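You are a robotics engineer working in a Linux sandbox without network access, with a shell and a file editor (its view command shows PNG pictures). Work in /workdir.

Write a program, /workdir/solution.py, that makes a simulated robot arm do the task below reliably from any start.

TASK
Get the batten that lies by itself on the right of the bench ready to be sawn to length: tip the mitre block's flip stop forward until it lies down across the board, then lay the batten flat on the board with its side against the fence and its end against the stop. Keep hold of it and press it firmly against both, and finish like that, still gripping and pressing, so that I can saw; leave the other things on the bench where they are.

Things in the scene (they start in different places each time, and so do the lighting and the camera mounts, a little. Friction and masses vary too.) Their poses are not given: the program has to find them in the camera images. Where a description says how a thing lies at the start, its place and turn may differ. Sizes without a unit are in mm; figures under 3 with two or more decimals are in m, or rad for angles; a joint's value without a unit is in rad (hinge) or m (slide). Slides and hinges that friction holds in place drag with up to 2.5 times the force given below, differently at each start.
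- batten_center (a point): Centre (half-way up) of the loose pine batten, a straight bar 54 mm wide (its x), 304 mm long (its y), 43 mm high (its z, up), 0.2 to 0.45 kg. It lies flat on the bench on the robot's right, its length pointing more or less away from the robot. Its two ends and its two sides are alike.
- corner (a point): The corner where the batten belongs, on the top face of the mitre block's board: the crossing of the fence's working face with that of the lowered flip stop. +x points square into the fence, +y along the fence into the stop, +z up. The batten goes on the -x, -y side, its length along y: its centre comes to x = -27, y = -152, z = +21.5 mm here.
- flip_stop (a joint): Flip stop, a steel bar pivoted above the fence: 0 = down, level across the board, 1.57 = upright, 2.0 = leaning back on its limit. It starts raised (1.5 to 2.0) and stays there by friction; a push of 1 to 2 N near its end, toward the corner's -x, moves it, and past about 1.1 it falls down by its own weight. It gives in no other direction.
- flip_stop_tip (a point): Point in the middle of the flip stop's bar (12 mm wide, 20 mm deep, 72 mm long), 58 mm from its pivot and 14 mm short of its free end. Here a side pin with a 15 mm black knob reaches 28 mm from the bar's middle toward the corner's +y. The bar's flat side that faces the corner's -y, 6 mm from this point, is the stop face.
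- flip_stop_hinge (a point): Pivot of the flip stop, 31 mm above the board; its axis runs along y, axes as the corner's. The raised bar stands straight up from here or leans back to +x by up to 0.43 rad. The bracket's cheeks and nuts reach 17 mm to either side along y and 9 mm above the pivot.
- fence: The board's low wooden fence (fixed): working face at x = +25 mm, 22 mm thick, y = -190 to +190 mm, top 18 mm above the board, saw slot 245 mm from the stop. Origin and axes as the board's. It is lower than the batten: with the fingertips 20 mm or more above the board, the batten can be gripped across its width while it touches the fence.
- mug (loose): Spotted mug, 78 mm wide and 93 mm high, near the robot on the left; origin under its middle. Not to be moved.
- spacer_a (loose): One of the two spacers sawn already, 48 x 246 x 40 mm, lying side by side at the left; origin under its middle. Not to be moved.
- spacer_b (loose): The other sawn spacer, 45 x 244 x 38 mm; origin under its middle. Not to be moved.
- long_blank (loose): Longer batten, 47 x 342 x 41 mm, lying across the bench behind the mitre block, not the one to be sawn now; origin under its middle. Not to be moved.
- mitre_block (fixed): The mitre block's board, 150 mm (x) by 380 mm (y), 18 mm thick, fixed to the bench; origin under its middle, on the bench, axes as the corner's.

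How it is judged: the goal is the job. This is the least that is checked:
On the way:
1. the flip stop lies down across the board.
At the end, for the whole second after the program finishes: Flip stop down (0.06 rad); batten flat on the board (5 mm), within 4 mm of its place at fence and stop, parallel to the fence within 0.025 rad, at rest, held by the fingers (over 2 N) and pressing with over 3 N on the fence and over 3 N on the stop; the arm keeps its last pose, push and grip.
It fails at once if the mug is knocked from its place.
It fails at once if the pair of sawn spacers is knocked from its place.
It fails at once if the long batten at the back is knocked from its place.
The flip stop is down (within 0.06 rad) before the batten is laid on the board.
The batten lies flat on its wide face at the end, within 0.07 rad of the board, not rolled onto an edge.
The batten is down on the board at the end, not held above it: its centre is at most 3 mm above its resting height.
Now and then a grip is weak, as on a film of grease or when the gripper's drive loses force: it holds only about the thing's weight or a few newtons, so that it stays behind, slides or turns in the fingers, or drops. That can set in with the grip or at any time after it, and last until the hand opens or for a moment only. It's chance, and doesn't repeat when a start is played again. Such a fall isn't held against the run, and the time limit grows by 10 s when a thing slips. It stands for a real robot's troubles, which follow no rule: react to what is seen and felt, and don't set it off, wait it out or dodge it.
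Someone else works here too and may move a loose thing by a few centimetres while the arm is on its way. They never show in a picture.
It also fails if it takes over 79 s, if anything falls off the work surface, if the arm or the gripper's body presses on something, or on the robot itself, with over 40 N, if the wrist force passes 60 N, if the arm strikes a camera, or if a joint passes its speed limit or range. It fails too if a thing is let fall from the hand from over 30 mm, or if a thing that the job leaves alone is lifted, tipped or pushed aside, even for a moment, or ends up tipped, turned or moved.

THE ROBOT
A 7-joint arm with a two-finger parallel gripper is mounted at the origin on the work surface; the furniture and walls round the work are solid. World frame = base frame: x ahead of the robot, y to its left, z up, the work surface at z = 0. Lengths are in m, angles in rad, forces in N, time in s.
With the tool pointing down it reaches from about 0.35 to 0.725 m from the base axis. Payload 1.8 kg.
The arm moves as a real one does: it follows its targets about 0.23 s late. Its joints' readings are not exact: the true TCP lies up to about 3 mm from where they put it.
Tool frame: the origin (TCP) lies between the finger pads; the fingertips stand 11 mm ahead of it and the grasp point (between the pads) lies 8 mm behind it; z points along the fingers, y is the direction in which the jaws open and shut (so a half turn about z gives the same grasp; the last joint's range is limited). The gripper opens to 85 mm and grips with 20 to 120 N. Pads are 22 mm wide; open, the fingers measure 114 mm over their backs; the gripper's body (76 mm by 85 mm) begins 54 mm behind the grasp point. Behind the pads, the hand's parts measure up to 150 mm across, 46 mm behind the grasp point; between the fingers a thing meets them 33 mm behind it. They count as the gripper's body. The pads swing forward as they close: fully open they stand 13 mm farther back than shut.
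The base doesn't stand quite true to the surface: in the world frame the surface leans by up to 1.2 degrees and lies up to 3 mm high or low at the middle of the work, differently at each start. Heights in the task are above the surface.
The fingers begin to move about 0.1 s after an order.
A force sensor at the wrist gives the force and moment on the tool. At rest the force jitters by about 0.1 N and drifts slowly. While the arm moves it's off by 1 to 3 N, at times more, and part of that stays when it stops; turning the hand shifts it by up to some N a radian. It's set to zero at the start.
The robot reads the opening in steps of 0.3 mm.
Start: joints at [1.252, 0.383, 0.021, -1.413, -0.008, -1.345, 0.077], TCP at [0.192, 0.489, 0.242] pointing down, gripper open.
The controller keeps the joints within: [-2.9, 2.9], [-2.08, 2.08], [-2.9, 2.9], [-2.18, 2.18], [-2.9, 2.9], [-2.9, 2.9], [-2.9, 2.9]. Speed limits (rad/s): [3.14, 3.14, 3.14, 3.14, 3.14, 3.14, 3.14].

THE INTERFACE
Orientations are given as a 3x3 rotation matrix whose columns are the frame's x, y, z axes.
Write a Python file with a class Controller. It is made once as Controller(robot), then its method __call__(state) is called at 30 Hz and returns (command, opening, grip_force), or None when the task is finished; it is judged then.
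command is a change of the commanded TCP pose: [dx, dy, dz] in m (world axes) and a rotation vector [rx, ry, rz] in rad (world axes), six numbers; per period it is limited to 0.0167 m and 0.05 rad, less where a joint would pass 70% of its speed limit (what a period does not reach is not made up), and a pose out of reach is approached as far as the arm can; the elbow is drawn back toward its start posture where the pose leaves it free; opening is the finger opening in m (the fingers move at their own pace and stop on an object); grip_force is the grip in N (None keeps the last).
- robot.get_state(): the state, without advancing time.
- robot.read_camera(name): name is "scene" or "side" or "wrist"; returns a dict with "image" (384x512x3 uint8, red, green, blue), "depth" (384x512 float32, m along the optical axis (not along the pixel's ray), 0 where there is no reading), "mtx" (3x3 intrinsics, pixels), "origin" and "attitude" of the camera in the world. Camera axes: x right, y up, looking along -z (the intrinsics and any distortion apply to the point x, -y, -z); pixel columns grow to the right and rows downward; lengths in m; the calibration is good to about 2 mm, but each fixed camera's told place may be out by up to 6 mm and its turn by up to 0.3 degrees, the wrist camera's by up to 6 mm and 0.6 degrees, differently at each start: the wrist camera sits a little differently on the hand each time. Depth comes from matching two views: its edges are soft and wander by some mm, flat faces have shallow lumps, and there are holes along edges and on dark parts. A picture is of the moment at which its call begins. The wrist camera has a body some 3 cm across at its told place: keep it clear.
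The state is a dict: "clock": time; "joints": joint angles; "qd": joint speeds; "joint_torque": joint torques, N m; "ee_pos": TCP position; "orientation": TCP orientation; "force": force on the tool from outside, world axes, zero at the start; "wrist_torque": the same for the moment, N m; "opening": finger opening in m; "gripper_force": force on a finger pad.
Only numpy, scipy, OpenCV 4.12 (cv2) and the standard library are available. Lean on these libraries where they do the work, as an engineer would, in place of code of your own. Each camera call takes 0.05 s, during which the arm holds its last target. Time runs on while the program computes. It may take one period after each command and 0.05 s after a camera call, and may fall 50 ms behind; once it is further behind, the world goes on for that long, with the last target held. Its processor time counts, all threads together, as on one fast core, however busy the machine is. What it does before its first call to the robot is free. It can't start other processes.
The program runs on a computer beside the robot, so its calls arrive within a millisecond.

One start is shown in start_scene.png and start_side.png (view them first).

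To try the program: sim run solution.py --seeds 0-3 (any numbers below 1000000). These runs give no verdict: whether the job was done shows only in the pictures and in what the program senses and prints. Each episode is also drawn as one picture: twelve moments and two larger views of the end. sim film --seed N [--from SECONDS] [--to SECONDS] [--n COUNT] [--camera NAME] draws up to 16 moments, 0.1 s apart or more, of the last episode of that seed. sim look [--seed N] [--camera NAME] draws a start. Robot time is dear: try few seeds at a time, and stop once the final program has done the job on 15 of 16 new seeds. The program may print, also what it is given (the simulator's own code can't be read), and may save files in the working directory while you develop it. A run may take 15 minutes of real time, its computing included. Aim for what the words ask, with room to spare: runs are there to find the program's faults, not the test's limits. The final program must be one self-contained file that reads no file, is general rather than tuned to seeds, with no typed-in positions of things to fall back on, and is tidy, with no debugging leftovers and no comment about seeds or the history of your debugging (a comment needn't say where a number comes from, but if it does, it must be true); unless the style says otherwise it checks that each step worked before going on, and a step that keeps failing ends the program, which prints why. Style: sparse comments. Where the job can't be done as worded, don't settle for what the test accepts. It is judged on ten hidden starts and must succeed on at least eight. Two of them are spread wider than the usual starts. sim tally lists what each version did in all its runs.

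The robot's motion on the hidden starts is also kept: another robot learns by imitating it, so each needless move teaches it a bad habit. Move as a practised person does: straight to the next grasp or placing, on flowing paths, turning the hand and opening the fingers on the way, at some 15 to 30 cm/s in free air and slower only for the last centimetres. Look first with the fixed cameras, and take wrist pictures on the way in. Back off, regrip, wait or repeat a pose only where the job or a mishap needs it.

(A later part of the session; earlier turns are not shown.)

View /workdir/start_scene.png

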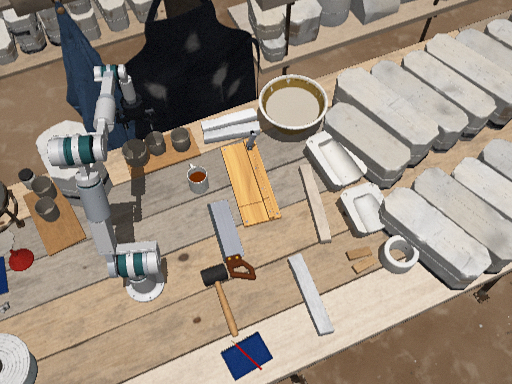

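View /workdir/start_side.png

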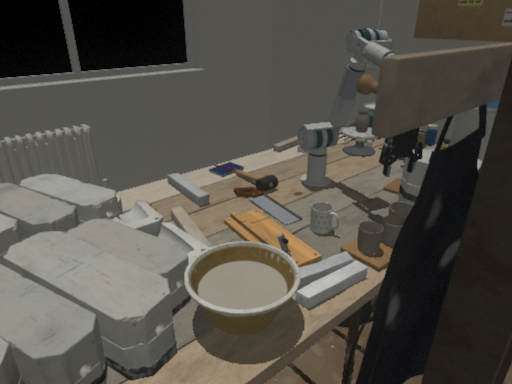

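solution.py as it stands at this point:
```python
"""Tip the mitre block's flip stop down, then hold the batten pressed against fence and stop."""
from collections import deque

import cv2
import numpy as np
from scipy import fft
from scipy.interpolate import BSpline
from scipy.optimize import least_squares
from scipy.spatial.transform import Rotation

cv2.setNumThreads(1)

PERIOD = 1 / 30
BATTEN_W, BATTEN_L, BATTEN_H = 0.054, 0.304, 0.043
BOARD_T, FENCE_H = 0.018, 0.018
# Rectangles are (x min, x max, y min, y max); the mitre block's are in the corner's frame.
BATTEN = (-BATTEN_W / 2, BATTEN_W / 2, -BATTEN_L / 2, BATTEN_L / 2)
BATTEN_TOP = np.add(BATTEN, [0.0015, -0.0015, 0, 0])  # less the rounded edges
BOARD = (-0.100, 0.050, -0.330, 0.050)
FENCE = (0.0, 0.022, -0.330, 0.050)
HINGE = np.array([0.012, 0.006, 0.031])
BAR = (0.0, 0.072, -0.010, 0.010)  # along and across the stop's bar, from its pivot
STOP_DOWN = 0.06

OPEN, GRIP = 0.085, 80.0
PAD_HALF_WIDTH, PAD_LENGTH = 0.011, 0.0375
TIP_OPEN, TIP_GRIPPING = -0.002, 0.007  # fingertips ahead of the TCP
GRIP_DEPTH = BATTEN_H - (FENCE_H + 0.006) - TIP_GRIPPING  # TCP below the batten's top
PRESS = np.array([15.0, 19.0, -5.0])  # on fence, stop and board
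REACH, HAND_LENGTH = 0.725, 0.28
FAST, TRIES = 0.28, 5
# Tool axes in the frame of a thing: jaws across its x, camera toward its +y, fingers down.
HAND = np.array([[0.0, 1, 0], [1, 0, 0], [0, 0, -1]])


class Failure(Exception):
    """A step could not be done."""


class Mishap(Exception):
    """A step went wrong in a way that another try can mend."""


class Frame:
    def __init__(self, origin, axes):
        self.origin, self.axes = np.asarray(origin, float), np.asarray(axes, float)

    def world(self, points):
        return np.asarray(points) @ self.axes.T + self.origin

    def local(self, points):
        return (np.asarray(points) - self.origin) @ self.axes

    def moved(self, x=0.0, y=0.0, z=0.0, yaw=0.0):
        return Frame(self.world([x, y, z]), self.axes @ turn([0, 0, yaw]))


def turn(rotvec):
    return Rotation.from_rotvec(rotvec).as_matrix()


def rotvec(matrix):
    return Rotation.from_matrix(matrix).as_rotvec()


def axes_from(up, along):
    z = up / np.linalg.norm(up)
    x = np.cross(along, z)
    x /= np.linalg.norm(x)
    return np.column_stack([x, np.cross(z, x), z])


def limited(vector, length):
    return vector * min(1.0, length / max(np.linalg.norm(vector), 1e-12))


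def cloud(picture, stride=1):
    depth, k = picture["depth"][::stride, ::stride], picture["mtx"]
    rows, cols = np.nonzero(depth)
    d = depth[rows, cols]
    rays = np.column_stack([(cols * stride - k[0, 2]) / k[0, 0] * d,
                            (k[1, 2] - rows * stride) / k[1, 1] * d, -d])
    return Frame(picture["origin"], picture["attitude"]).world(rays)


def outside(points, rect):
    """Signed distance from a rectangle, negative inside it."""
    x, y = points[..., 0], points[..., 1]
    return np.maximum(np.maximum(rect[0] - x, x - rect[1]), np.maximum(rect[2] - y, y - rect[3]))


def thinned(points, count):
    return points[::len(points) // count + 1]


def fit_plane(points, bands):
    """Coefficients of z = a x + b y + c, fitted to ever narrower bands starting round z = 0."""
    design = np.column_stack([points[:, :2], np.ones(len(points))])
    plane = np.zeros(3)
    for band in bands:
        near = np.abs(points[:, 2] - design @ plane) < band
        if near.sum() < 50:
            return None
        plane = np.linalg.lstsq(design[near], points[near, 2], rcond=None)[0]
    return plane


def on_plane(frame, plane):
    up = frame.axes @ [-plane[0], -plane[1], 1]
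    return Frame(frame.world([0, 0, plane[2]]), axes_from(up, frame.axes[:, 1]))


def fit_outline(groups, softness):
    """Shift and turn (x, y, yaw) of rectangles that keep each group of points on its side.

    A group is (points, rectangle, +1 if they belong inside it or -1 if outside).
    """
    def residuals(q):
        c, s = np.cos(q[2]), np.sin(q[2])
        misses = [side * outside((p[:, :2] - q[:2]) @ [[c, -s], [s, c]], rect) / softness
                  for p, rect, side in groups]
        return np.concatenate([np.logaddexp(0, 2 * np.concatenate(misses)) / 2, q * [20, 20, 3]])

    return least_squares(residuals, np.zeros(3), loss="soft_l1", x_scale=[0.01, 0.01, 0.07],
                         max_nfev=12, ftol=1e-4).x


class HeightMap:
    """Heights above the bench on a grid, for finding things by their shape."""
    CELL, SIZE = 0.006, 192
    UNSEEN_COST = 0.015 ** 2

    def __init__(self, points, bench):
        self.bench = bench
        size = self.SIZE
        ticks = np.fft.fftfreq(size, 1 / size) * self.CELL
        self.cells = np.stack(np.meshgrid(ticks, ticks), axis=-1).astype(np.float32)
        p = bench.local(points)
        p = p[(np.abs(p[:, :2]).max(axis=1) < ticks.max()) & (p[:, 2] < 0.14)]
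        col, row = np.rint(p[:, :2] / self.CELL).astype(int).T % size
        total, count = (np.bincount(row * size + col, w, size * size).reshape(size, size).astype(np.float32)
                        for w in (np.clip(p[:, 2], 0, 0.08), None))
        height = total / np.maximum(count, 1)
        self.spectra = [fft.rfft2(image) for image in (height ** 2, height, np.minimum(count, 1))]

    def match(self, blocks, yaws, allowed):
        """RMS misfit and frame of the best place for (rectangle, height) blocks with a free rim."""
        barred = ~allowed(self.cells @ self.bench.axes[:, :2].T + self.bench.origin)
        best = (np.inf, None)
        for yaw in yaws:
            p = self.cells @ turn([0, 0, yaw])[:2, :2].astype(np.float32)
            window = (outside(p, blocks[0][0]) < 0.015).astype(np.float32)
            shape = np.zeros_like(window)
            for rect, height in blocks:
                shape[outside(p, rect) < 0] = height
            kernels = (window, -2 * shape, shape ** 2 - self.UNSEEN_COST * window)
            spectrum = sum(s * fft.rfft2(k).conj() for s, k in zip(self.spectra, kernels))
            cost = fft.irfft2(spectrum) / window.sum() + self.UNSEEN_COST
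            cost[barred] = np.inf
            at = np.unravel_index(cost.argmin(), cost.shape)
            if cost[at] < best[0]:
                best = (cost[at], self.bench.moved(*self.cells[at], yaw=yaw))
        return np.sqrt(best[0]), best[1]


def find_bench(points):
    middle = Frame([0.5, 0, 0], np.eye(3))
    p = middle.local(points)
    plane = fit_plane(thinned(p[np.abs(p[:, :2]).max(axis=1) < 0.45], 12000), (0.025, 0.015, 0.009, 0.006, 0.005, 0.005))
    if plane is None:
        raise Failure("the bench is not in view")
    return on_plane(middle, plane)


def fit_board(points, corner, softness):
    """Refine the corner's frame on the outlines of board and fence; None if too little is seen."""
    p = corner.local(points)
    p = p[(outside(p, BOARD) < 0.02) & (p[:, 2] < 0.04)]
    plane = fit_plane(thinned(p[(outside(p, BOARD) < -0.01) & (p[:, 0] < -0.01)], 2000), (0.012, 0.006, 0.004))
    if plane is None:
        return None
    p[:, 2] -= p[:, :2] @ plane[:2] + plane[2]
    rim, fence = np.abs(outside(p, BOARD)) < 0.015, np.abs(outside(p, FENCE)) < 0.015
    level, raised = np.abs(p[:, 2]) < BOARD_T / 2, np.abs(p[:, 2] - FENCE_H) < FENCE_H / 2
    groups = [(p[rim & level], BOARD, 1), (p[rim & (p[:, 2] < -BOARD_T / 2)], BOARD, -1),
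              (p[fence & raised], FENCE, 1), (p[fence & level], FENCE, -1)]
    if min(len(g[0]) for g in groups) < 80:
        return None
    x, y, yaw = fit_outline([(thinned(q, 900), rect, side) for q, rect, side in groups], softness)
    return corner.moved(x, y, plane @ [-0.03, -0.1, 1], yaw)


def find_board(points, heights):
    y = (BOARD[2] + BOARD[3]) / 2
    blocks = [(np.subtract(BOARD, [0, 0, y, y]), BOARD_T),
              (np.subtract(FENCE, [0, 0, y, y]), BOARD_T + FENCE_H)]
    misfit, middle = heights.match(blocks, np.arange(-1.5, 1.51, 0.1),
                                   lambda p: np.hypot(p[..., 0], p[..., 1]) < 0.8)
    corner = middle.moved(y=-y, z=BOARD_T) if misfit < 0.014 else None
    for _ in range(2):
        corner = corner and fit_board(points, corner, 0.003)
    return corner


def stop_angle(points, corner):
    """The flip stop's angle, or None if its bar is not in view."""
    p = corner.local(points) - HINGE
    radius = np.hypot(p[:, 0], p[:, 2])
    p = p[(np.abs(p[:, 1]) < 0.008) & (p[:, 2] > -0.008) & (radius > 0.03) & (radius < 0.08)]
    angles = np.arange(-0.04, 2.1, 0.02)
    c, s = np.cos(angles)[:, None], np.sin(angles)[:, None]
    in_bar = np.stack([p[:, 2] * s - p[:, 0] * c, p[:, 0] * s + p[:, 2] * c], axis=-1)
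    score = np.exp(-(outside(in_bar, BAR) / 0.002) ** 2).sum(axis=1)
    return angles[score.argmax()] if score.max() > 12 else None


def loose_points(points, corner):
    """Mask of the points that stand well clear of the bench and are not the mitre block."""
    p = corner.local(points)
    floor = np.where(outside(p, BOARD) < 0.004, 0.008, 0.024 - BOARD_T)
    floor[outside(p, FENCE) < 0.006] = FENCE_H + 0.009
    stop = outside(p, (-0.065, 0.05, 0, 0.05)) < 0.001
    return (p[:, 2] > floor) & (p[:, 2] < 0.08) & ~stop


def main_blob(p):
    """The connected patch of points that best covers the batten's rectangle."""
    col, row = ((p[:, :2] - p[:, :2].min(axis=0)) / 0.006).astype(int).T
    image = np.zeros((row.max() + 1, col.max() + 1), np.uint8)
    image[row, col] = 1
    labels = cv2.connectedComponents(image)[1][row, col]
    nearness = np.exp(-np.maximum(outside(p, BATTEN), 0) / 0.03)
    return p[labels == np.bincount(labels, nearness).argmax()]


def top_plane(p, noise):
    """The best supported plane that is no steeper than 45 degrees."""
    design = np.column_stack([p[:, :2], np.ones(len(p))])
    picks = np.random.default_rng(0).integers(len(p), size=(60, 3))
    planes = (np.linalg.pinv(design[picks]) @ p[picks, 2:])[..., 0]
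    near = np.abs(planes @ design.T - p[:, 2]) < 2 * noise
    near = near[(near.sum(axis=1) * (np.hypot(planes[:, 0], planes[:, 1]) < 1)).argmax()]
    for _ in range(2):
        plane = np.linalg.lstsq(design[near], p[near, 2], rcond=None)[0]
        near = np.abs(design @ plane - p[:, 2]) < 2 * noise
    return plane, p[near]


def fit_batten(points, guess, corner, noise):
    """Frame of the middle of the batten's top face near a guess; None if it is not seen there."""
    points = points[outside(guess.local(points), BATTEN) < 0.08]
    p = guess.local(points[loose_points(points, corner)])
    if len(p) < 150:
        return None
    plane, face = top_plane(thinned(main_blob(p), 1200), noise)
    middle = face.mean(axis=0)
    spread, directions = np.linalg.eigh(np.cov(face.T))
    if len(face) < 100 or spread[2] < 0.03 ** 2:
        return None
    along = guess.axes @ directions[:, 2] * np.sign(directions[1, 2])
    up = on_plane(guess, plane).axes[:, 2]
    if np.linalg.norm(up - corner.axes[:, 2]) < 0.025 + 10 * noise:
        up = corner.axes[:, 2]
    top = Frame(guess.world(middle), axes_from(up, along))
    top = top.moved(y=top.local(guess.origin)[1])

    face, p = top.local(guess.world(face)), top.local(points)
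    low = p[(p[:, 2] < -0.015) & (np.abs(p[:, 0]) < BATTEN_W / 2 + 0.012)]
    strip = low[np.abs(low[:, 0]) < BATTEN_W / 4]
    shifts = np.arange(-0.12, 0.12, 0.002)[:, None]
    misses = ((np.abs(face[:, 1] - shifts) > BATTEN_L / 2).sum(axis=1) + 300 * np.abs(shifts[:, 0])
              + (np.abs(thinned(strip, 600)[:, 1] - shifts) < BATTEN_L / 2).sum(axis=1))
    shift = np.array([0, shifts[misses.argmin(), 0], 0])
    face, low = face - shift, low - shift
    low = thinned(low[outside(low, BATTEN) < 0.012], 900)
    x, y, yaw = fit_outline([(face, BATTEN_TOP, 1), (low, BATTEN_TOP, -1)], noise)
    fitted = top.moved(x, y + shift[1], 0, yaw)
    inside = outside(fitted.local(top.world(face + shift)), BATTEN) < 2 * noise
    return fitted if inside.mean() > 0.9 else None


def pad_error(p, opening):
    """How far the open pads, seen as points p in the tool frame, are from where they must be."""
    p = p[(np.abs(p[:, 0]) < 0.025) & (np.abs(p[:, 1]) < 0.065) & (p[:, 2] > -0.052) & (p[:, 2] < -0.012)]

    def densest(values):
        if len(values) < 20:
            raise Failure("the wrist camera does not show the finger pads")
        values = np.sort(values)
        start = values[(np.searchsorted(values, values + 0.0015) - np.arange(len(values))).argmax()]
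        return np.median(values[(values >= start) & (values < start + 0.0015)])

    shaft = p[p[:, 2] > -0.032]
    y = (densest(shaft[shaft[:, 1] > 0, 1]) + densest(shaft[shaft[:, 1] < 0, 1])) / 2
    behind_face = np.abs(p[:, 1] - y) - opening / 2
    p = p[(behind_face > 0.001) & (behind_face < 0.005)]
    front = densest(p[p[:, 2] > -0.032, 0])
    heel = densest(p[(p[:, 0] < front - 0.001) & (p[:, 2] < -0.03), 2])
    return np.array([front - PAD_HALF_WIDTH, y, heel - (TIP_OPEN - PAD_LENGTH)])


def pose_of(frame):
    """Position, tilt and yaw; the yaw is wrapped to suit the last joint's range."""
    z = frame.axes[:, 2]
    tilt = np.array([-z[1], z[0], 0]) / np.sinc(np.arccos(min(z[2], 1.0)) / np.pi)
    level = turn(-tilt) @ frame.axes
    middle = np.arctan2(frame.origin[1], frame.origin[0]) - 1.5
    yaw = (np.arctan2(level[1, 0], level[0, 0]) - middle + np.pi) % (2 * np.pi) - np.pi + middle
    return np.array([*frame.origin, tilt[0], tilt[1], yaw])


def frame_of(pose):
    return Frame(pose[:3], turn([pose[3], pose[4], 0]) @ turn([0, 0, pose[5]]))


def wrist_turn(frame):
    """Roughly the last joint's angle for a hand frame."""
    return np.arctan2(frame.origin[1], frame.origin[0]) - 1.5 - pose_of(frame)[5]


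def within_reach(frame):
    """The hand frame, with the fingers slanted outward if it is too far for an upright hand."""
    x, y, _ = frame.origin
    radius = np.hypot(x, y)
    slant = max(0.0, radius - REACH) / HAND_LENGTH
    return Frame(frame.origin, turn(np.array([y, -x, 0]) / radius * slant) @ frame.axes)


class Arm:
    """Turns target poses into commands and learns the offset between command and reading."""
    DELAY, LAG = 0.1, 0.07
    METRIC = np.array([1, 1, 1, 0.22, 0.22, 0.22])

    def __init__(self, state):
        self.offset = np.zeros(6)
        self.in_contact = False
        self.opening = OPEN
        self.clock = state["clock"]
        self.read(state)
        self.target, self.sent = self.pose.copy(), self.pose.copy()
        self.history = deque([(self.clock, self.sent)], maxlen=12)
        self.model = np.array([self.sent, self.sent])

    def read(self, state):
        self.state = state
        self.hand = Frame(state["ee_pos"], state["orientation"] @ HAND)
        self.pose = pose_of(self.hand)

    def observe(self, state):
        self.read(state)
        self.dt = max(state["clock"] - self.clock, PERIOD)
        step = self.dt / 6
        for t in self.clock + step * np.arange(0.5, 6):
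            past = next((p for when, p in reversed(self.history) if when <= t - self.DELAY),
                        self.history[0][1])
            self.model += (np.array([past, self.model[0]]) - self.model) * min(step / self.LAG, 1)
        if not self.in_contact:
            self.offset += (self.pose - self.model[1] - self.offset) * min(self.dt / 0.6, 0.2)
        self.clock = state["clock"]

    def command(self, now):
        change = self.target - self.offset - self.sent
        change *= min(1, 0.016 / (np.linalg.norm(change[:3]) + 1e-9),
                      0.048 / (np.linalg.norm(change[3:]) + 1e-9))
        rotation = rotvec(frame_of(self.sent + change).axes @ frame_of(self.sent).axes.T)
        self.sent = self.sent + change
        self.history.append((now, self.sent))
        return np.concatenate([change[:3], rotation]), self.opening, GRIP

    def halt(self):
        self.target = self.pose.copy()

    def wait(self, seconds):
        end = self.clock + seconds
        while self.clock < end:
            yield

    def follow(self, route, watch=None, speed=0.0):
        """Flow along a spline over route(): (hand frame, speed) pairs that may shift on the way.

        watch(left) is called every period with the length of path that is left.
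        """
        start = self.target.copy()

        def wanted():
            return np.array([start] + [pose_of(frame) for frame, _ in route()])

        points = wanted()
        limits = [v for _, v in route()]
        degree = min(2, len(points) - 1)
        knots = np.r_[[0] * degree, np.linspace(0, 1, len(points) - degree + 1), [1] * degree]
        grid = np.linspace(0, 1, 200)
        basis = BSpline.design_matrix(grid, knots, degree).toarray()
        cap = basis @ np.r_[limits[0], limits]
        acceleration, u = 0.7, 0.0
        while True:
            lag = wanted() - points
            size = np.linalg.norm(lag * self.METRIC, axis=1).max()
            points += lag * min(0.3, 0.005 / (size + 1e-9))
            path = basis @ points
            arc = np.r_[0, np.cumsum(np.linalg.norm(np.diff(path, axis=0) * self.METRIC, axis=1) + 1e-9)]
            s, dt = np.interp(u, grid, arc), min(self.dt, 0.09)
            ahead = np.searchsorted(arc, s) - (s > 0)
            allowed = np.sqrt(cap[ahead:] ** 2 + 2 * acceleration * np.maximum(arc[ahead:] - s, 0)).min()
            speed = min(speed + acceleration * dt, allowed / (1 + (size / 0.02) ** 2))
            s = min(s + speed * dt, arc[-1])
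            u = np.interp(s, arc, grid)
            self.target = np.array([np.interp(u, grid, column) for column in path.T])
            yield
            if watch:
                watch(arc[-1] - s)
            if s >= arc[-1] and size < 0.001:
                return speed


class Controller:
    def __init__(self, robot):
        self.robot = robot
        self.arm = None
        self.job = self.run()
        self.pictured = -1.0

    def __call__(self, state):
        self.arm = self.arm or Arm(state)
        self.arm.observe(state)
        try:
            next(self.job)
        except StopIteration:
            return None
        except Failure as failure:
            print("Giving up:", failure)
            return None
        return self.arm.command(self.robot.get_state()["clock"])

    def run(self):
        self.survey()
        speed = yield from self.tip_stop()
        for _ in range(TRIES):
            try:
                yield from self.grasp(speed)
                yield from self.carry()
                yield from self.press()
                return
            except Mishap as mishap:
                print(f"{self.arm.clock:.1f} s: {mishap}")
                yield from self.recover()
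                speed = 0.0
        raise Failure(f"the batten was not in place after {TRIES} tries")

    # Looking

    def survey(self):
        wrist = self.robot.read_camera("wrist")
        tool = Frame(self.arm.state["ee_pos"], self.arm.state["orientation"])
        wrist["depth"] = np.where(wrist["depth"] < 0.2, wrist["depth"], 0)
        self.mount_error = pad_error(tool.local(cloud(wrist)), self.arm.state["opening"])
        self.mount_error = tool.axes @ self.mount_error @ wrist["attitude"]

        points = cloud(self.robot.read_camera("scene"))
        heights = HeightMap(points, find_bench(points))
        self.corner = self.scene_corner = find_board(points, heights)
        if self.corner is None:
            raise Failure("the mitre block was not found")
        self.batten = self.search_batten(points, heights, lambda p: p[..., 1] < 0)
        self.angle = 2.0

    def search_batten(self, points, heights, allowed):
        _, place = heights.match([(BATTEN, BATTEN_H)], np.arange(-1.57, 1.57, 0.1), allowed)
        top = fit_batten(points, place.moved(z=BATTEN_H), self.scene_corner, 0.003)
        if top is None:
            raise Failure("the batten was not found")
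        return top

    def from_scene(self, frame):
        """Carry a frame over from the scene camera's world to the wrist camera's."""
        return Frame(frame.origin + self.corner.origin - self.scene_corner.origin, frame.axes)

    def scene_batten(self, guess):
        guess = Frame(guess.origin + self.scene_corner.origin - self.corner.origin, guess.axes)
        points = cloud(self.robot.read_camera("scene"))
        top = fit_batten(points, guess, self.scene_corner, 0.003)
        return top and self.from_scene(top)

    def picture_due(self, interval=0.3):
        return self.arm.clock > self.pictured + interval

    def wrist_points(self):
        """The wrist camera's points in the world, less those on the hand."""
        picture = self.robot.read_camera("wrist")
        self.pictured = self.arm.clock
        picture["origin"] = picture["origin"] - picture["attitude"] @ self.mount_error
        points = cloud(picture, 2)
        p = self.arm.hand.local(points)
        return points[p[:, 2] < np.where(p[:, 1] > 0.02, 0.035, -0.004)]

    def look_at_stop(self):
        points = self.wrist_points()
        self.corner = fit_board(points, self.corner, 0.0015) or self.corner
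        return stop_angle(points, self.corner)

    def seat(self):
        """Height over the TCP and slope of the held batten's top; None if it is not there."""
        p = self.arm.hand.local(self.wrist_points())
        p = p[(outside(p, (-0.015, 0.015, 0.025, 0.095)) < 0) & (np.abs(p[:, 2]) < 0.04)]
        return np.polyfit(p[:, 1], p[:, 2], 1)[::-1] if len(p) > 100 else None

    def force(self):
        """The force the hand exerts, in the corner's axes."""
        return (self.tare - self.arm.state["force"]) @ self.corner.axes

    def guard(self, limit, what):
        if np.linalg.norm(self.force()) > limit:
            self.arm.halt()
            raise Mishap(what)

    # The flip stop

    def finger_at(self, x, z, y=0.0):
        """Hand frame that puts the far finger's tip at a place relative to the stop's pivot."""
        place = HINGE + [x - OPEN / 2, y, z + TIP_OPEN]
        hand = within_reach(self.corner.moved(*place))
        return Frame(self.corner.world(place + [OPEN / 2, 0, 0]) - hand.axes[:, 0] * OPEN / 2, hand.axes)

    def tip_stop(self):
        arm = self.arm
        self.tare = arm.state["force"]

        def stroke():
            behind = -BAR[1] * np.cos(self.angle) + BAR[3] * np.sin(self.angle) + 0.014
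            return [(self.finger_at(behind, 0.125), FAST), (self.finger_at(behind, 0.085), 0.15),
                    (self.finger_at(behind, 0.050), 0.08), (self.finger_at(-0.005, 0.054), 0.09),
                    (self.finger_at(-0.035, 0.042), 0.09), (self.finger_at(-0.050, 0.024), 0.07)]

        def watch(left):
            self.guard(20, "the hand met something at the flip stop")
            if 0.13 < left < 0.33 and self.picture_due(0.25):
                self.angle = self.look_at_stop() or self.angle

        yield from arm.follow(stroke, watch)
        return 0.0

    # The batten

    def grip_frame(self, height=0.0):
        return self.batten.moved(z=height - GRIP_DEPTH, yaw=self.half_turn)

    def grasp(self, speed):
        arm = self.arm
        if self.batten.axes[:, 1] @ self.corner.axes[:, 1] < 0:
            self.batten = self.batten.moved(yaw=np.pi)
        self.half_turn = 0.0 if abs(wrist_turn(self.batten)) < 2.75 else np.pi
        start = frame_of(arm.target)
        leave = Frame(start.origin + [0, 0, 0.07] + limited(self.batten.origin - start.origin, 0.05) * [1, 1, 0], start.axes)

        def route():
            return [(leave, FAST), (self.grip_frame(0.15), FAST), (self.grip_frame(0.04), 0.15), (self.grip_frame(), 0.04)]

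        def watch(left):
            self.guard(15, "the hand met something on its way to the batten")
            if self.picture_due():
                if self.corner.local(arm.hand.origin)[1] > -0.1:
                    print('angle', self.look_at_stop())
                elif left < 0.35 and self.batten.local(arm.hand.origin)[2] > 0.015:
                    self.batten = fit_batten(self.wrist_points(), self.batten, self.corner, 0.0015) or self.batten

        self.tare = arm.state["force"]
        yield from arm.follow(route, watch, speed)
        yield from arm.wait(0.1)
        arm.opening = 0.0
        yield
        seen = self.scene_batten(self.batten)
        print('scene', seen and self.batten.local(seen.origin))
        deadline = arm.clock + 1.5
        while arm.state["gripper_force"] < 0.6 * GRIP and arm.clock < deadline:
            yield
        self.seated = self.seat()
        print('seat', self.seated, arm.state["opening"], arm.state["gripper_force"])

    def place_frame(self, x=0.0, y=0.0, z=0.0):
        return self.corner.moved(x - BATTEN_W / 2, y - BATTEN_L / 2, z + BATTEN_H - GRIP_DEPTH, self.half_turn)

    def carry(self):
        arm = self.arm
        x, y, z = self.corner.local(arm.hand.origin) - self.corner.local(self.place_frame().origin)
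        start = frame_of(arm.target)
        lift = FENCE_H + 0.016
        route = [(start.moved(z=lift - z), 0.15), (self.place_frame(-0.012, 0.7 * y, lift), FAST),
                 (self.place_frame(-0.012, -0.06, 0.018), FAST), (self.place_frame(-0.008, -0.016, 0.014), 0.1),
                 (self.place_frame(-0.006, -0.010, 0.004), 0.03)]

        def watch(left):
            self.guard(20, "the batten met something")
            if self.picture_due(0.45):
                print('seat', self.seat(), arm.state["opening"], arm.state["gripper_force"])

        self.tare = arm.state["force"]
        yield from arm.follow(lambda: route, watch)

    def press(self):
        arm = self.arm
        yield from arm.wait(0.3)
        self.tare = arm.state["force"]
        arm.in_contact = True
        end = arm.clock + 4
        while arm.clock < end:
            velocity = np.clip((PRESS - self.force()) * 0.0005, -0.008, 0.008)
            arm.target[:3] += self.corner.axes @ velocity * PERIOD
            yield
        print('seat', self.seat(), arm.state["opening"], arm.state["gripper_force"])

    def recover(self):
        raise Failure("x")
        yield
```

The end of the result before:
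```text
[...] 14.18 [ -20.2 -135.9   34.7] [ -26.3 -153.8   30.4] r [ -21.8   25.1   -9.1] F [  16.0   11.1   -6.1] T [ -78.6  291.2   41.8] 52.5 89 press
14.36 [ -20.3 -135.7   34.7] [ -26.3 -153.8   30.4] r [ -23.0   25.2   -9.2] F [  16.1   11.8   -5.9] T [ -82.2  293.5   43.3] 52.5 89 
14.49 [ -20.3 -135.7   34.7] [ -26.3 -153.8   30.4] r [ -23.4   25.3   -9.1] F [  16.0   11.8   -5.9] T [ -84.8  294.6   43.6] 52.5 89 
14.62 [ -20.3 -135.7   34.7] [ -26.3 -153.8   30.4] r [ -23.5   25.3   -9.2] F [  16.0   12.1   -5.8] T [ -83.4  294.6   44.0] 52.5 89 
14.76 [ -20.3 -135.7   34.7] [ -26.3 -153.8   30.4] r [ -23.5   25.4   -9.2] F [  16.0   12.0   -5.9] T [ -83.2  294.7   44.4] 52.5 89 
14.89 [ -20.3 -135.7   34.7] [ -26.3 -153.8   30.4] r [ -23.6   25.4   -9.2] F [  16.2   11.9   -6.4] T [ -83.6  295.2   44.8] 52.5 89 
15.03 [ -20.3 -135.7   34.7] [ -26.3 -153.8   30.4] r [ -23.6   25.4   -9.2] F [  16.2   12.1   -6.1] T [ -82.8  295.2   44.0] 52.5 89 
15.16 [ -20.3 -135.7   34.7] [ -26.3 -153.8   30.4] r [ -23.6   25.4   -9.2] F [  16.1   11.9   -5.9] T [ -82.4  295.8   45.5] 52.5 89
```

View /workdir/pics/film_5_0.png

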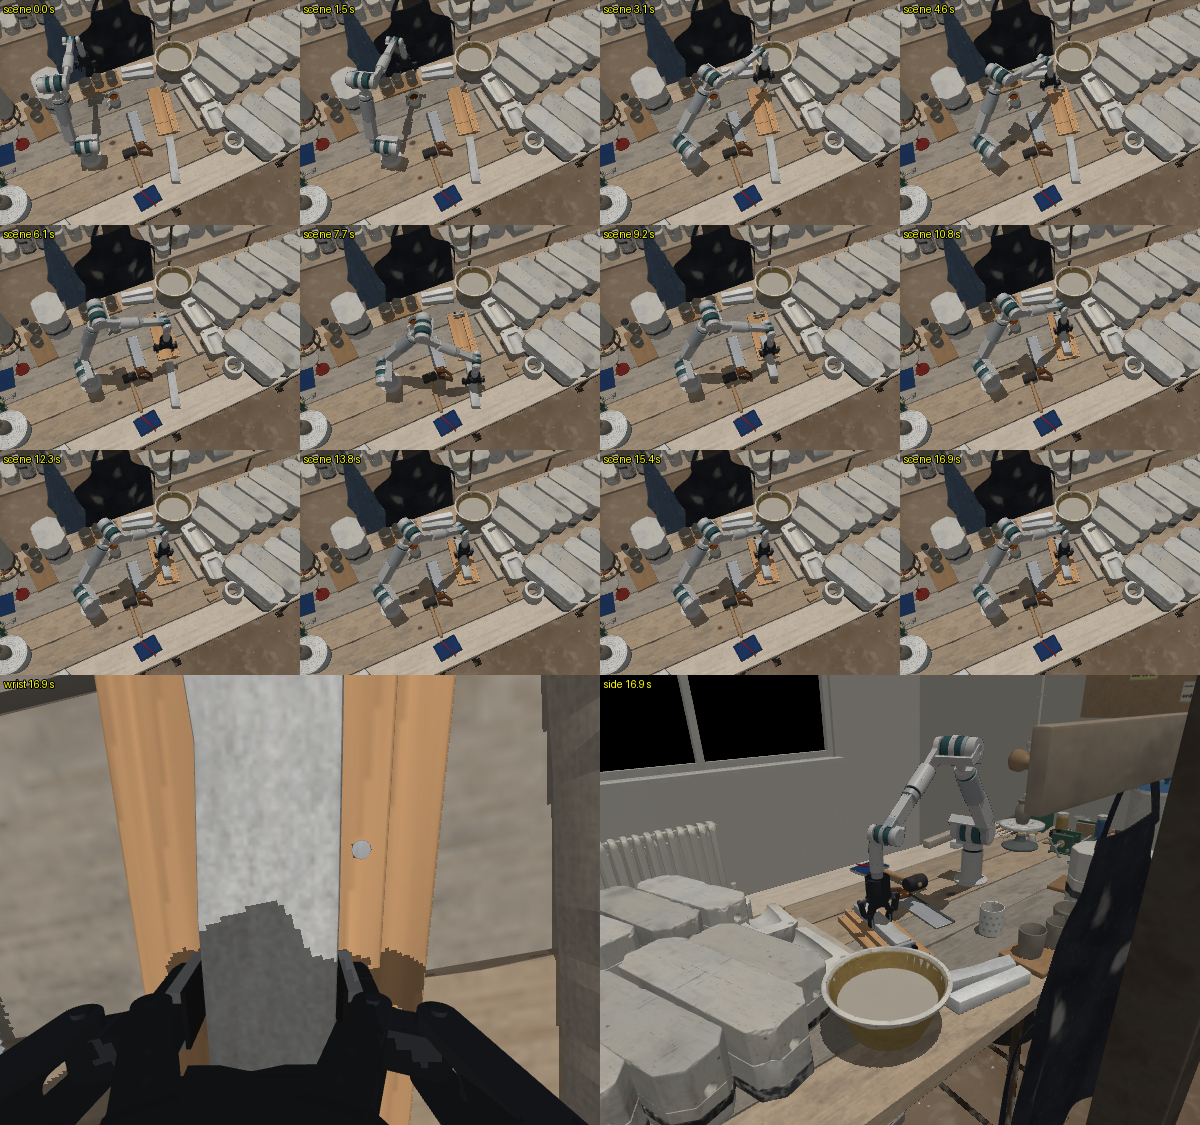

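```bash
cd /workdir; python3 - <<'E'
s=open('solution.py').read()
s=s[:s.index('class Controller:')]
s=s.replace('''OPEN, GRIP = 0.085, 80.0
''','''OPEN, HALF_OPEN, GRIP = 0.085, 0.056, 80.0
''')
s=s.replace("TIP_OPEN, TIP_GRIPPING = -0.002, 0.007","TIP_OPEN, TIP_HALF_OPEN = -0.002, 0.007").replace("- TIP_GRIPPING","- TIP_HALF_OPEN")
s=s.replace('''PRESS = np.array([15.0, 19.0, -5.0])  # on fence, stop and board
''','''FENCE_PUSH, STOP_PUSH, BOARD_PUSH = 10.0, 10.0, 4.0
''')
s=s.replace("def follow(self, route, watch=None, speed=0.0):","def follow(self, route, watch=None):")
s=s.replace("acceleration, u = 0.7, 0.0","acceleration, speed, u = 0.7, 0.0, 0.0")
s=s.replace("allowed / (1 + (size / 0.02) ** 2))","allowed / (1 + (3 * size / (arc[-1] - s + 0.005)) ** 2))")
s=s.replace("                return speed\n","                return\n")
s+='''class Controller:
    def __init__(self, robot):
        self.robot = robot
        self.arm = None
        self.job = self.run()
        self.angle = 2.0
        self.board_fits = []
        self.pictured = -1.0

    def __call__(self, state):
        self.arm = self.arm or Arm(state)
        self.arm.observe(state)
        try:
            next(self.job)
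        except StopIteration:
            return None
        except Failure as failure:
            print("Giving up:", failure)
            return None
        return self.arm.command(self.robot.get_state()["clock"])

    def run(self):
        self.survey()
        for attempt in range(1, TRIES + 1):
            try:
                if self.angle > STOP_DOWN:
                    yield from self.tip_stop(firmly=attempt > 1)
                yield from self.grasp()
                yield from self.carry()
                yield from self.press()
                return
            except Mishap as mishap:
                print(f"At {self.arm.clock:.1f} s {mishap}.")
                yield from self.let_go()
                if attempt == TRIES:
                    raise Failure(f"{TRIES} tries failed; in the last, {mishap}") from None
                self.relocate_batten()

    # Looking and feeling

    def survey(self):
        state = self.arm.state
        tool = Frame(state["ee_pos"], state["orientation"])
        wrist = self.robot.read_camera("wrist")
        near = dict(wrist, depth=wrist["depth"] * (wrist["depth"] < 0.2))
        self.mount_error = tool.axes @ pad_error(tool.local(cloud(near)), state["opening"]) @ wrist["attitude"]

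        points = cloud(self.robot.read_camera("scene"))
        self.bench = find_bench(points)
        heights = HeightMap(points, self.bench)
        self.corner = self.scene_corner = find_board(points, heights)
        if self.corner is None:
            raise Failure("the mitre block was not found")
        self.batten = self.search_batten(points, heights)

    def search_batten(self, points, heights):
        def right_or_on_board(p):
            return (p[..., 1] < 0) | (outside(self.scene_corner.local(p), BOARD) < 0)

        _, place = heights.match([(BATTEN, BATTEN_H)], np.arange(-1.57, 1.57, 0.1), right_or_on_board)
        top = fit_batten(points, place.moved(z=BATTEN_H), self.scene_corner, SCENE_NOISE)
        if top is None:
            raise Failure("the batten was not found")
        return top.shifted(self.corner.origin - self.scene_corner.origin)

    def batten_in_scene(self, points, guess):
        """Fit the batten in the scene camera's points, allowing for the cameras' disagreement."""
        shift = self.corner.origin - self.scene_corner.origin
        top = fit_batten(points, guess.shifted(-shift), self.scene_corner, SCENE_NOISE)
        return top and top.shifted(shift)

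    def relocate_batten(self):
        points = cloud(self.robot.read_camera("scene"))
        self.batten = (self.batten_in_scene(points, self.batten)
                       or self.search_batten(points, HeightMap(points, self.bench)))

    def picture_due(self, interval):
        return self.arm.clock > self.pictured + interval

    def wrist_points(self):
        """The wrist camera's points in the world, less those on the hand."""
        picture = self.robot.read_camera("wrist")
        self.pictured = self.arm.clock
        points = cloud(picture, 2) - picture["attitude"] @ self.mount_error
        p = self.arm.hand.local(points)
        return points[p[:, 2] < np.where(p[:, 1] > 0.02, 0.035, -0.012)]

    def look_at_stop(self):
        points = self.wrist_points()
        fit = fit_board(points, self.corner, WRIST_NOISE)
        if fit:
            self.board_fits.append(pose_of(fit))
            self.corner = frame_of(np.median(self.board_fits, axis=0))
        angle = stop_angle(points, self.corner)
        if angle is not None:
            self.angle = angle

    def seat(self):
        """Height over the TCP and slope of the held batten's top."""
        p = self.arm.hand.local(self.wrist_points())
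        p = p[(outside(p, (-0.015, 0.015, 0.025, 0.095)) < 0) & (p[:, 2] > -0.02)]
        if len(p) < 100:
            raise Mishap("the batten was not seen in the hand")
        return np.polyfit(p[:, 1], p[:, 2], 1)[::-1]

    def check_seat(self):
        """How far the batten has sunk and turned in the fingers since it was gripped."""
        sunk, turned = (self.seat() - self.seated) * [-1, 1]
        if abs(sunk) > 0.005 or abs(turned) > 0.04:
            raise Mishap("the batten slipped in the fingers")
        return sunk, turned

    def holding(self):
        return abs(self.arm.state["opening"] - BATTEN_W) < 0.005

    def check_grip(self):
        if not self.holding():
            raise Mishap("the batten was not between the fingers")
        if self.arm.state["gripper_force"] < 0.4 * GRIP:
            raise Mishap("the grip was weak")

    def zero_force(self):
        self.tare = self.arm.state["force"]

    def force(self):
        """The force the hand exerts, in the corner's axes."""
        return (self.tare - self.arm.state["force"]) @ self.corner.axes

    def guard(self, limit, what):
        if np.linalg.norm(self.force()) > limit:
            self.arm.halt()
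            raise Mishap(what)

    # The flip stop

    def finger_at(self, x, z):
        """Hand frame that puts the far finger's tip at a place relative to the stop's pivot."""
        tip = self.corner.moved(*(HINGE + [x, 0, z]))
        to_tcp = (-HALF_OPEN / 2, 0, TIP_HALF_OPEN)
        return Frame(tip.origin, reaching_axes(tip.moved(*to_tcp))).moved(*to_tcp)

    def tip_stop(self, firmly):
        """Hook a finger behind the bar and draw it forward and down."""
        arm = self.arm

        def route():
            behind = -BAR[1] * np.cos(self.angle) + BAR[3] * np.sin(self.angle) + 0.014
            stroke = [(behind, 0.125, FAST), (behind, 0.085, 0.15), (behind, 0.050, 0.09), (-0.005, 0.054, 0.10),
                      (-0.047, 0.040, 0.10), (-0.050, 0.007 if firmly else 0.013, 0.03 if firmly else 0.06)]
            return [(self.finger_at(min(x, behind), z), speed) for x, z, speed in stroke]

        def watch(_):
            self.guard(25, "the hand met something at the flip stop")
            x, y, z = self.corner.local(arm.hand.origin)
            if np.hypot(x, y) < 0.2 and z > 0.125 and self.picture_due(0.2):
                self.look_at_stop()

        self.zero_force()
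        arm.opening = HALF_OPEN
        yield from arm.follow(route, watch)
        if firmly:
            yield from arm.wait(0.3)

    # The batten

    def grip_frame(self, height=0.0):
        return self.batten.moved(z=height - GRIP_DEPTH, yaw=self.half_turn)

    def place_frame(self, x=0.0, y=0.0, z=0.0):
        """Hand frame for the held batten at an offset from its place in the corner."""
        return self.corner.moved(x - BATTEN_W / 2, y - BATTEN_L / 2 - self.overhang,
                                 z + BATTEN_H - GRIP_DEPTH, self.half_turn)

    def off_place(self):
        return (self.arm.hand.origin - self.place_frame().origin) @ self.corner.axes

    def grasp(self):
        """Go to the batten, checking the stop on leaving it and tracking the batten on the way in."""
        arm = self.arm
        if self.batten.axes[:, 1] @ self.corner.axes[:, 1] < 0:
            self.batten = self.batten.moved(yaw=np.pi)
        self.half_turn = 0.0 if abs(wrist_turn(self.batten)) < 2.7 else np.pi
        start = frame_of(arm.target)
        way = (self.batten.origin - start.origin) * [1, 1, 0]
        leaving = []
        if self.angle > STOP_DOWN:
            leaving = [(start.shifted(limited(way, 0.05) + [0, 0, 0.07]), FAST)]
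        cruise = min(0.15, 0.07 + 0.4 * np.linalg.norm(way))
        misses = 0

        def route():
            return leaving + [(self.grip_frame(cruise), FAST), (self.grip_frame(0.04), 0.13),
                              (self.grip_frame(), 0.04)]

        def watch(left):
            nonlocal misses
            self.guard(15, "the hand met something on its way to the batten")
            if self.corner.local(arm.hand.origin)[1] < -0.02 or not leaving:
                arm.opening = OPEN
            if self.angle > STOP_DOWN:
                y = self.corner.local(arm.hand.origin)[1]
                if y < -0.13:
                    raise Mishap("the flip stop was not down")
                if y < -0.02 and self.picture_due(0.1):
                    self.look_at_stop()
            elif left < 0.33 and self.batten.local(arm.hand.origin)[2] > 0.02 and self.picture_due(0.25):
                seen = fit_batten(self.wrist_points(), self.batten, self.corner, WRIST_NOISE)
                misses = 0 if seen or left > 0.2 else misses + 1
                jump = abs(self.batten.local(seen.origin)[0]) if seen else 0.0
                if misses > 1 or (jump > 0.01 and left < 0.03):
                    arm.halt()
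                    raise Mishap("the batten was not where it had been")
                self.batten = seen or self.batten

        self.zero_force()
        yield from arm.follow(route, watch)
        yield from arm.wait(0.1)
        arm.opening = 0.0
        yield
        # From close up the wrist camera sees neither end of the batten.
        seen = self.batten_in_scene(cloud(self.robot.read_camera("scene")), self.batten)
        along = self.batten.local(seen.origin)[1] if seen else 0.0
        self.overhang = along if abs(along) > 0.012 else 0.0
        yield from self.close()

    def close(self):
        arm = self.arm
        arm.opening = 0.0
        deadline = arm.clock + 1.0
        while arm.state["gripper_force"] < 0.8 * GRIP and arm.clock < deadline:
            yield
        self.check_grip()
        self.seated = self.seat()

    def lay_flat(self):
        """Whether the batten lay flat on the bench or the board when it was last seen."""
        height = self.corner.local(self.batten.origin)[2] - BATTEN_H
        return (self.batten.axes[:, 2] @ self.corner.axes[:, 2] > np.cos(0.01)
                and min(abs(height), abs(height + BOARD_T)) < 0.006)

    def carry(self):
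        """Bring the batten in along the fence to just short of its place."""
        arm = self.arm
        flat = self.lay_flat()
        start = frame_of(arm.target)
        x, y, z = self.off_place()
        if flat and z > -BOARD_T / 2 and np.hypot(x, y) < 0.06:
            route = [(start.moved(z=0.006), 0.06)]
        else:
            lift = max(FENCE_H, z) + 0.016
            route = [(start.shifted([0, 0, lift - z]), 0.15),
                     (self.place_frame(-0.012, min(0.7 * y, -0.05), lift), FAST),
                     (self.place_frame(-0.010, -0.045, 0.016), 0.2), (self.place_frame(-0.007, -0.018, 0.012), 0.1)]
        route.append((self.place_frame(-0.005, -0.012, 0.004 if flat else 0.008), 0.03))

        def watch(_):
            self.batten = arm.hand.moved(z=GRIP_DEPTH)
            self.check_grip()
            self.guard(20, "the batten met something")
            if self.picture_due(0.4):
                self.check_seat()

        self.zero_force()
        yield from arm.follow(lambda: route, watch)
        yield from arm.wait(0.25)
        if not flat:
            yield from self.regrip()

    def regrip(self):
        """Let a batten that was picked up aslant settle on the board, and take it square."""
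        arm = self.arm
        arm.opening = BATTEN_W + 0.014
        yield from arm.wait(0.3)
        yield from arm.follow(lambda: [(self.place_frame(-0.005, -0.012), 0.04)])
        yield from arm.wait(0.15)
        yield from self.close()
        yield from arm.follow(lambda: [(self.place_frame(-0.005, -0.012, 0.003), 0.03)])
        yield from arm.wait(0.3)

    def press(self):
        """Feel for board and fence, slide along them to the stop, and build up the push."""
        arm = self.arm
        sunk, turned = self.check_seat()
        level = pose_of(frame_of(arm.target).moved())
        level = pose_of(Frame(level[:3], self.place_frame().axes @ turn([-turned, 0, 0])))
        self.zero_force()
        moment = arm.state["wrist_torque"][2]
        arm.in_contact = True
        recent = deque(maxlen=9)
        on_fence, drag, steady = False, 0.5 * (FENCE_PUSH + BOARD_PUSH), 0
        deadline = arm.clock + 7
        while steady < 6:
            force, off = self.force(), self.off_place() - [0, 0, sunk]
            self.batten = arm.hand.moved(z=GRIP_DEPTH)
            self.check_grip()
            self.guard(45, "the batten jammed")
            if off[1] > 0.012 or off[0] > 0.008 or off[2] < -0.007:
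                raise Mishap("the fingers slid on the batten")
            if arm.clock > deadline:
                raise Mishap("the push did not settle")

            # The stop gets only what the push exceeds the sliding friction by.
            recent.append((off[1], force[1]))
            travel = off[1] - recent[0][0]
            if on_fence and travel > 0.002:
                drag = max(drag, recent[0][1])
            on_fence = on_fence or (force[0] > 0.6 * FENCE_PUSH and -force[2] > 0.5 * BOARD_PUSH)
            error = np.array([FENCE_PUSH, drag + STOP_PUSH if on_fence else 0, -BOARD_PUSH]) - force
            velocity = np.clip(error * [0.0012, 0.003, 0.0007], -0.025, [0.012, 0.025, 0.012])
            if not on_fence and off[2] > 0.002 and force[2] > -1:
                velocity[2] = -0.008
            arm.target[:3] += self.corner.axes @ velocity * PERIOD

            # The wrist gives under the push: keep it level, and let the fence square the batten.
            tilt = level[3:5] - arm.pose[3:5]
            arm.target[3:5] += 2.5 * tilt * PERIOD
            arm.target[5] += 0.012 * (arm.state["wrist_torque"][2] - moment) * PERIOD

            settled = on_fence and np.abs(error).max() < 2 and abs(travel) < 0.0005 and np.abs(tilt).max() < 0.008
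            steady = steady + 1 if settled else 0
            yield

        self.check_seat()
        skew = rotvec(self.place_frame().axes.T @ arm.hand.axes)[2]
        if off[0] < -0.005 or off[1] < -0.009 or off[2] > 0.005 or abs(skew) > 0.03:
            raise Mishap("the batten came to rest short of its place")
        print(f"The batten is held in the corner, pushed with {force[0]:.0f} N toward the fence "
              f"and {force[1]:.0f} N toward the stop.")

    def let_go(self):
        """Set the batten down if it is still in the fingers, open, and rise clear of it."""
        arm = self.arm
        if arm.in_contact:
            arm.halt()
        yield from arm.wait(0.3)
        if arm.opening == 0.0 and self.holding() and not arm.in_contact:
            self.zero_force()
            while self.holding() and self.force()[2] > -10:
                p = self.corner.local(arm.target[:3])
                if p[2] < BATTEN_H - GRIP_DEPTH - (BOARD_T if outside(p, BOARD) > 0 else 0):
                    yield from arm.wait(0.2)
                    break
                arm.target[2] -= 0.03 * PERIOD
                yield
            arm.halt()
            self.batten = arm.hand.moved(z=GRIP_DEPTH)
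        arm.opening = OPEN
        yield from arm.wait(0.3)
        arm.in_contact = False
        above = frame_of(arm.target)
        above = above.shifted([0, 0, max(0.02, 0.11 - self.corner.local(above.origin)[2])])
        yield from arm.follow(lambda: [(above, 0.2), (above, 0.02)])
'''
s=s.replace('''        level = pose_of(frame_of(arm.target).moved())
        level = pose_of(Frame(level[:3], self.place_frame().axes @ turn([-turned, 0, 0])))
''','''        level = pose_of(Frame(arm.hand.origin, self.place_frame().axes @ turn([-turned, 0, 0])))
''')
a=s.index('def within_reach');b=s.index('class Arm')
s=s[:a]+'''def reaching_axes(frame):
    """A hand frame's axes, with the fingers slanted outward if it is too far for an upright hand."""
    x, y, _ = frame.origin
    radius = np.hypot(x, y)
    slant = max(0.0, radius - REACH) / HAND_LENGTH
    return turn(np.array([y, -x, 0]) / radius * slant) @ frame.axes


'''+s[b:]
s=s.replace('''

def turn(''','''
    def shifted(self, vector):
        return Frame(self.origin + vector, self.axes)


def turn(''',1)
s=s.replace("FAST, TRIES = 0.28, 5\n","FAST, TRIES = 0.28, 6\nSCENE_NOISE, WRIST_NOISE = 0.003, 0.0015\n").replace("fit_board(points, corner, 0.003)","fit_board(points, corner, SCENE_NOISE)")
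open('solution.py','w').write(s)
E
cat >> tail.py <<'E'
def _wrap(name,fmt):
    f=getattr(Base,name)
    def g(s,*a):
        t=time.process_time();r=f(s,*a);print('  %.2f %s %s (%.0f ms)'%(s.arm.clock,name,fmt(s,r,a),(time.process_time()-t)*1000));return r
    setattr(Controller,name,g)
_wrap('survey',lambda s,r,a:(pose_of(s.corner),pose_of(s.batten)))
_wrap('look_at_stop',lambda s,r,a:('%.2f'%s.angle,s.board_fits[-1][[0,1,2,5]] if s.board_fits else None))
_wrap('batten_in_scene',lambda s,r,a:r and (a[1].local(r.origin)*1000).round(1))
_wrap('relocate_batten',lambda s,r,a:(s.corner.local(s.batten.origin),rotvec(s.corner.axes.T@s.batten.axes)))
if VERBOSE: _wrap('seat',lambda s,r,a:r)
_fb=fit_batten
def fit_batten(p,g,c,n):
    r=_fb(p,g,c,n)
    if n<0.002 and (VERBOSE or r is None or np.linalg.norm(g.local(r.origin))>0.008): print('   batten',r and ((g.local(r.origin)*1000).round(1),(rotvec(g.axes.T@r.axes)*1000).round()))
    return r
E
cat > mk.sh <<'E'
(cat solution.py; echo "VERBOSE=${1:-0}"; cat tail.py $2) > dbg.py
E
sh mk.sh 1; sim run dbg.py --seeds 1-2
```

```text
seed 1: ran (17.26 s, 0.51 s of it while the program computed)
  peaks (forces smoothed over 0.04 s; joint_speed as a share of its limit): {'wrist_N': 18.7, 'joint_speed': 0.27}
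  printed:
      0.00 survey (array([0.5599, 0.2285, 0.0236, 0.0036, 0.0148, 0.1777]), array([ 0.4432, -0.3074,  0.0482,  0.0036,  0.0148, -0.0323])) (448 ms)
      1.68 look_at_stop ('1.68', array([0.5559, 0.2255, 0.0197, 0.2005])) (27 ms)
      1.89 look_at_stop ('1.68', array([0.5555, 0.2251, 0.0198, 0.186 ])) (39 ms)
      2.11 look_at_stop ('1.76', array([0.5556, 0.2245, 0.0197, 0.191 ])) (70 ms)
      2.33 look_at_stop ('1.70', array([0.5551, 0.2238, 0.0198, 0.1933])) (33 ms)
      2.54 look_at_stop ('1.70', array([0.5553, 0.2234, 0.0197, 0.1847])) (63 ms)
      4.26 look_at_stop ('-0.04', array([0.5548, 0.2249, 0.0191, 0.1851])) (43 ms)
       batten None
       batten None
       batten (array([ -3.3, -13.4,  -2.5]), array([-0.,  0., 30.]))
       batten (array([-1.3,  0.9,  0. ]), array([ 0., -0., -8.]))
       batten (array([-0.3, -0. , -0.3]), array([-0.,  0., -3.]))
       batten (array([ 0. , -0. , -0.4]), array([-0.,  0.,  0.]))
      7.01 batten_in_scene [ 4.5  6.8 -4.1] (48 ms)
      7.33 seat [ 0.0138 -0.0327] (51 ms)
      7.74 seat [ 0.0137 -0.0329] (27 ms)
      8.16 seat [ 0.0136 -0.032 ] (10 ms)
      8.57 seat [ 0.0136 -0.0329] (16 ms)
      8.99 seat [ 0.0136 -0.0327] (13 ms)
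      9.41 seat [ 0.0136 -0.0329] (13 ms)
      10.06 seat [ 0.0136 -0.0327] (15 ms)
      14.57 seat [ 0.0136 -0.0308] (14 ms)
    The batten is held in the corner, pushed with 10 N toward the fence and 15 N toward the stop.
    END 14.57
    FINAL F [ 9.5 15.4 -2.8] Tz -0.26 hand [ -28.4 -151.1   30. ] rot [-5. -1. -5.] grip 89 52.5 mount [-3.7 -2.7  2.5] corner [0.5554 0.2247 0.0197 0.0036 0.0148 0.1885]
    log r1734
seed 2: ran (16.62 s, 0.27 s of it while the program computed)
  peaks (forces smoothed over 0.04 s; joint_speed as a share of its limit): {'wrist_N': 25.87, 'joint_speed': 0.31}; upsets: ['batten was moved 19 mm at 5.8 s']
  printed:
      0.00 survey (array([ 0.5682,  0.3498,  0.0233,  0.0207, -0.0065, -0.1592]), array([ 0.5385, -0.1892,  0.0372,  0.0207, -0.0065,  0.0854])) (1094 ms)
      1.47 look_at_stop ('1.82', array([ 0.5705,  0.3373,  0.0232, -0.1622])) (33 ms)
      1.68 look_at_stop ('1.82', array([ 0.5705,  0.3373,  0.0231, -0.1631])) (42 ms)
      1.90 look_at_stop ('1.82', array([ 0.5704,  0.3372,  0.0228, -0.164 ])) (58 ms)
      2.12 look_at_stop ('1.82', array([ 0.5702,  0.3374,  0.0226, -0.1662])) (26 ms)
      2.33 look_at_stop ('1.82', array([ 0.5701,  0.3373,  0.0224, -0.1659])) (40 ms)
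      4.18 look_at_stop ('-0.02', array([ 0.5699,  0.3377,  0.0229, -0.1636])) (46 ms)
       batten None
       batten None
       batten (array([  0.4, -18.6,   1.5]), array([ 0., -0., 31.]))
       batten (array([ 14.8, -10.4,   0.5]), array([-0., -0., -6.]))
       batten (array([-0.1,  0.9,  0.1]), array([ 0.,  0., -2.]))
       batten (array([-0.2, -0. , -0.1]), array([ 0.,  0., -2.]))
      7.03 batten_in_scene [ 5.8  5.  -5.6] (35 ms)
      7.35 seat [ 0.0136 -0.0305] (20 ms)
      7.77 seat [ 0.0135 -0.0321] (19 ms)
      8.18 seat [ 0.0136 -0.0321] (13 ms)
      8.60 seat [ 0.0136 -0.0314] (7 ms)
      9.02 seat [ 0.0136 -0.0314] (15 ms)
      9.43 seat [ 0.0136 -0.0326] (20 ms)
      10.02 seat [ 0.0136 -0.0325] (11 ms)
      14.20 seat [ 0.0135 -0.0261] (16 ms)
    The batten is held in the corner, pushed with 11 N toward the fence and 16 N toward the stop.
    END 14.20
    FINAL F [10.5 15.5 -3.5] Tz -0.11 hand [ -28.1 -151.5   30.5] rot [ 0. -5. -8.] grip 89 52.5 mount [ 1.  -4.3 -0.8] corner [ 0.5703  0.3373  0.0229  0.0207 -0.0065 -0.1638]
    log r1170
seed 1 drawn, picture: /workdir/pics/film_7_1.png
seed 2 drawn, picture: /workdir/pics/film_7_2.png
2 run
```

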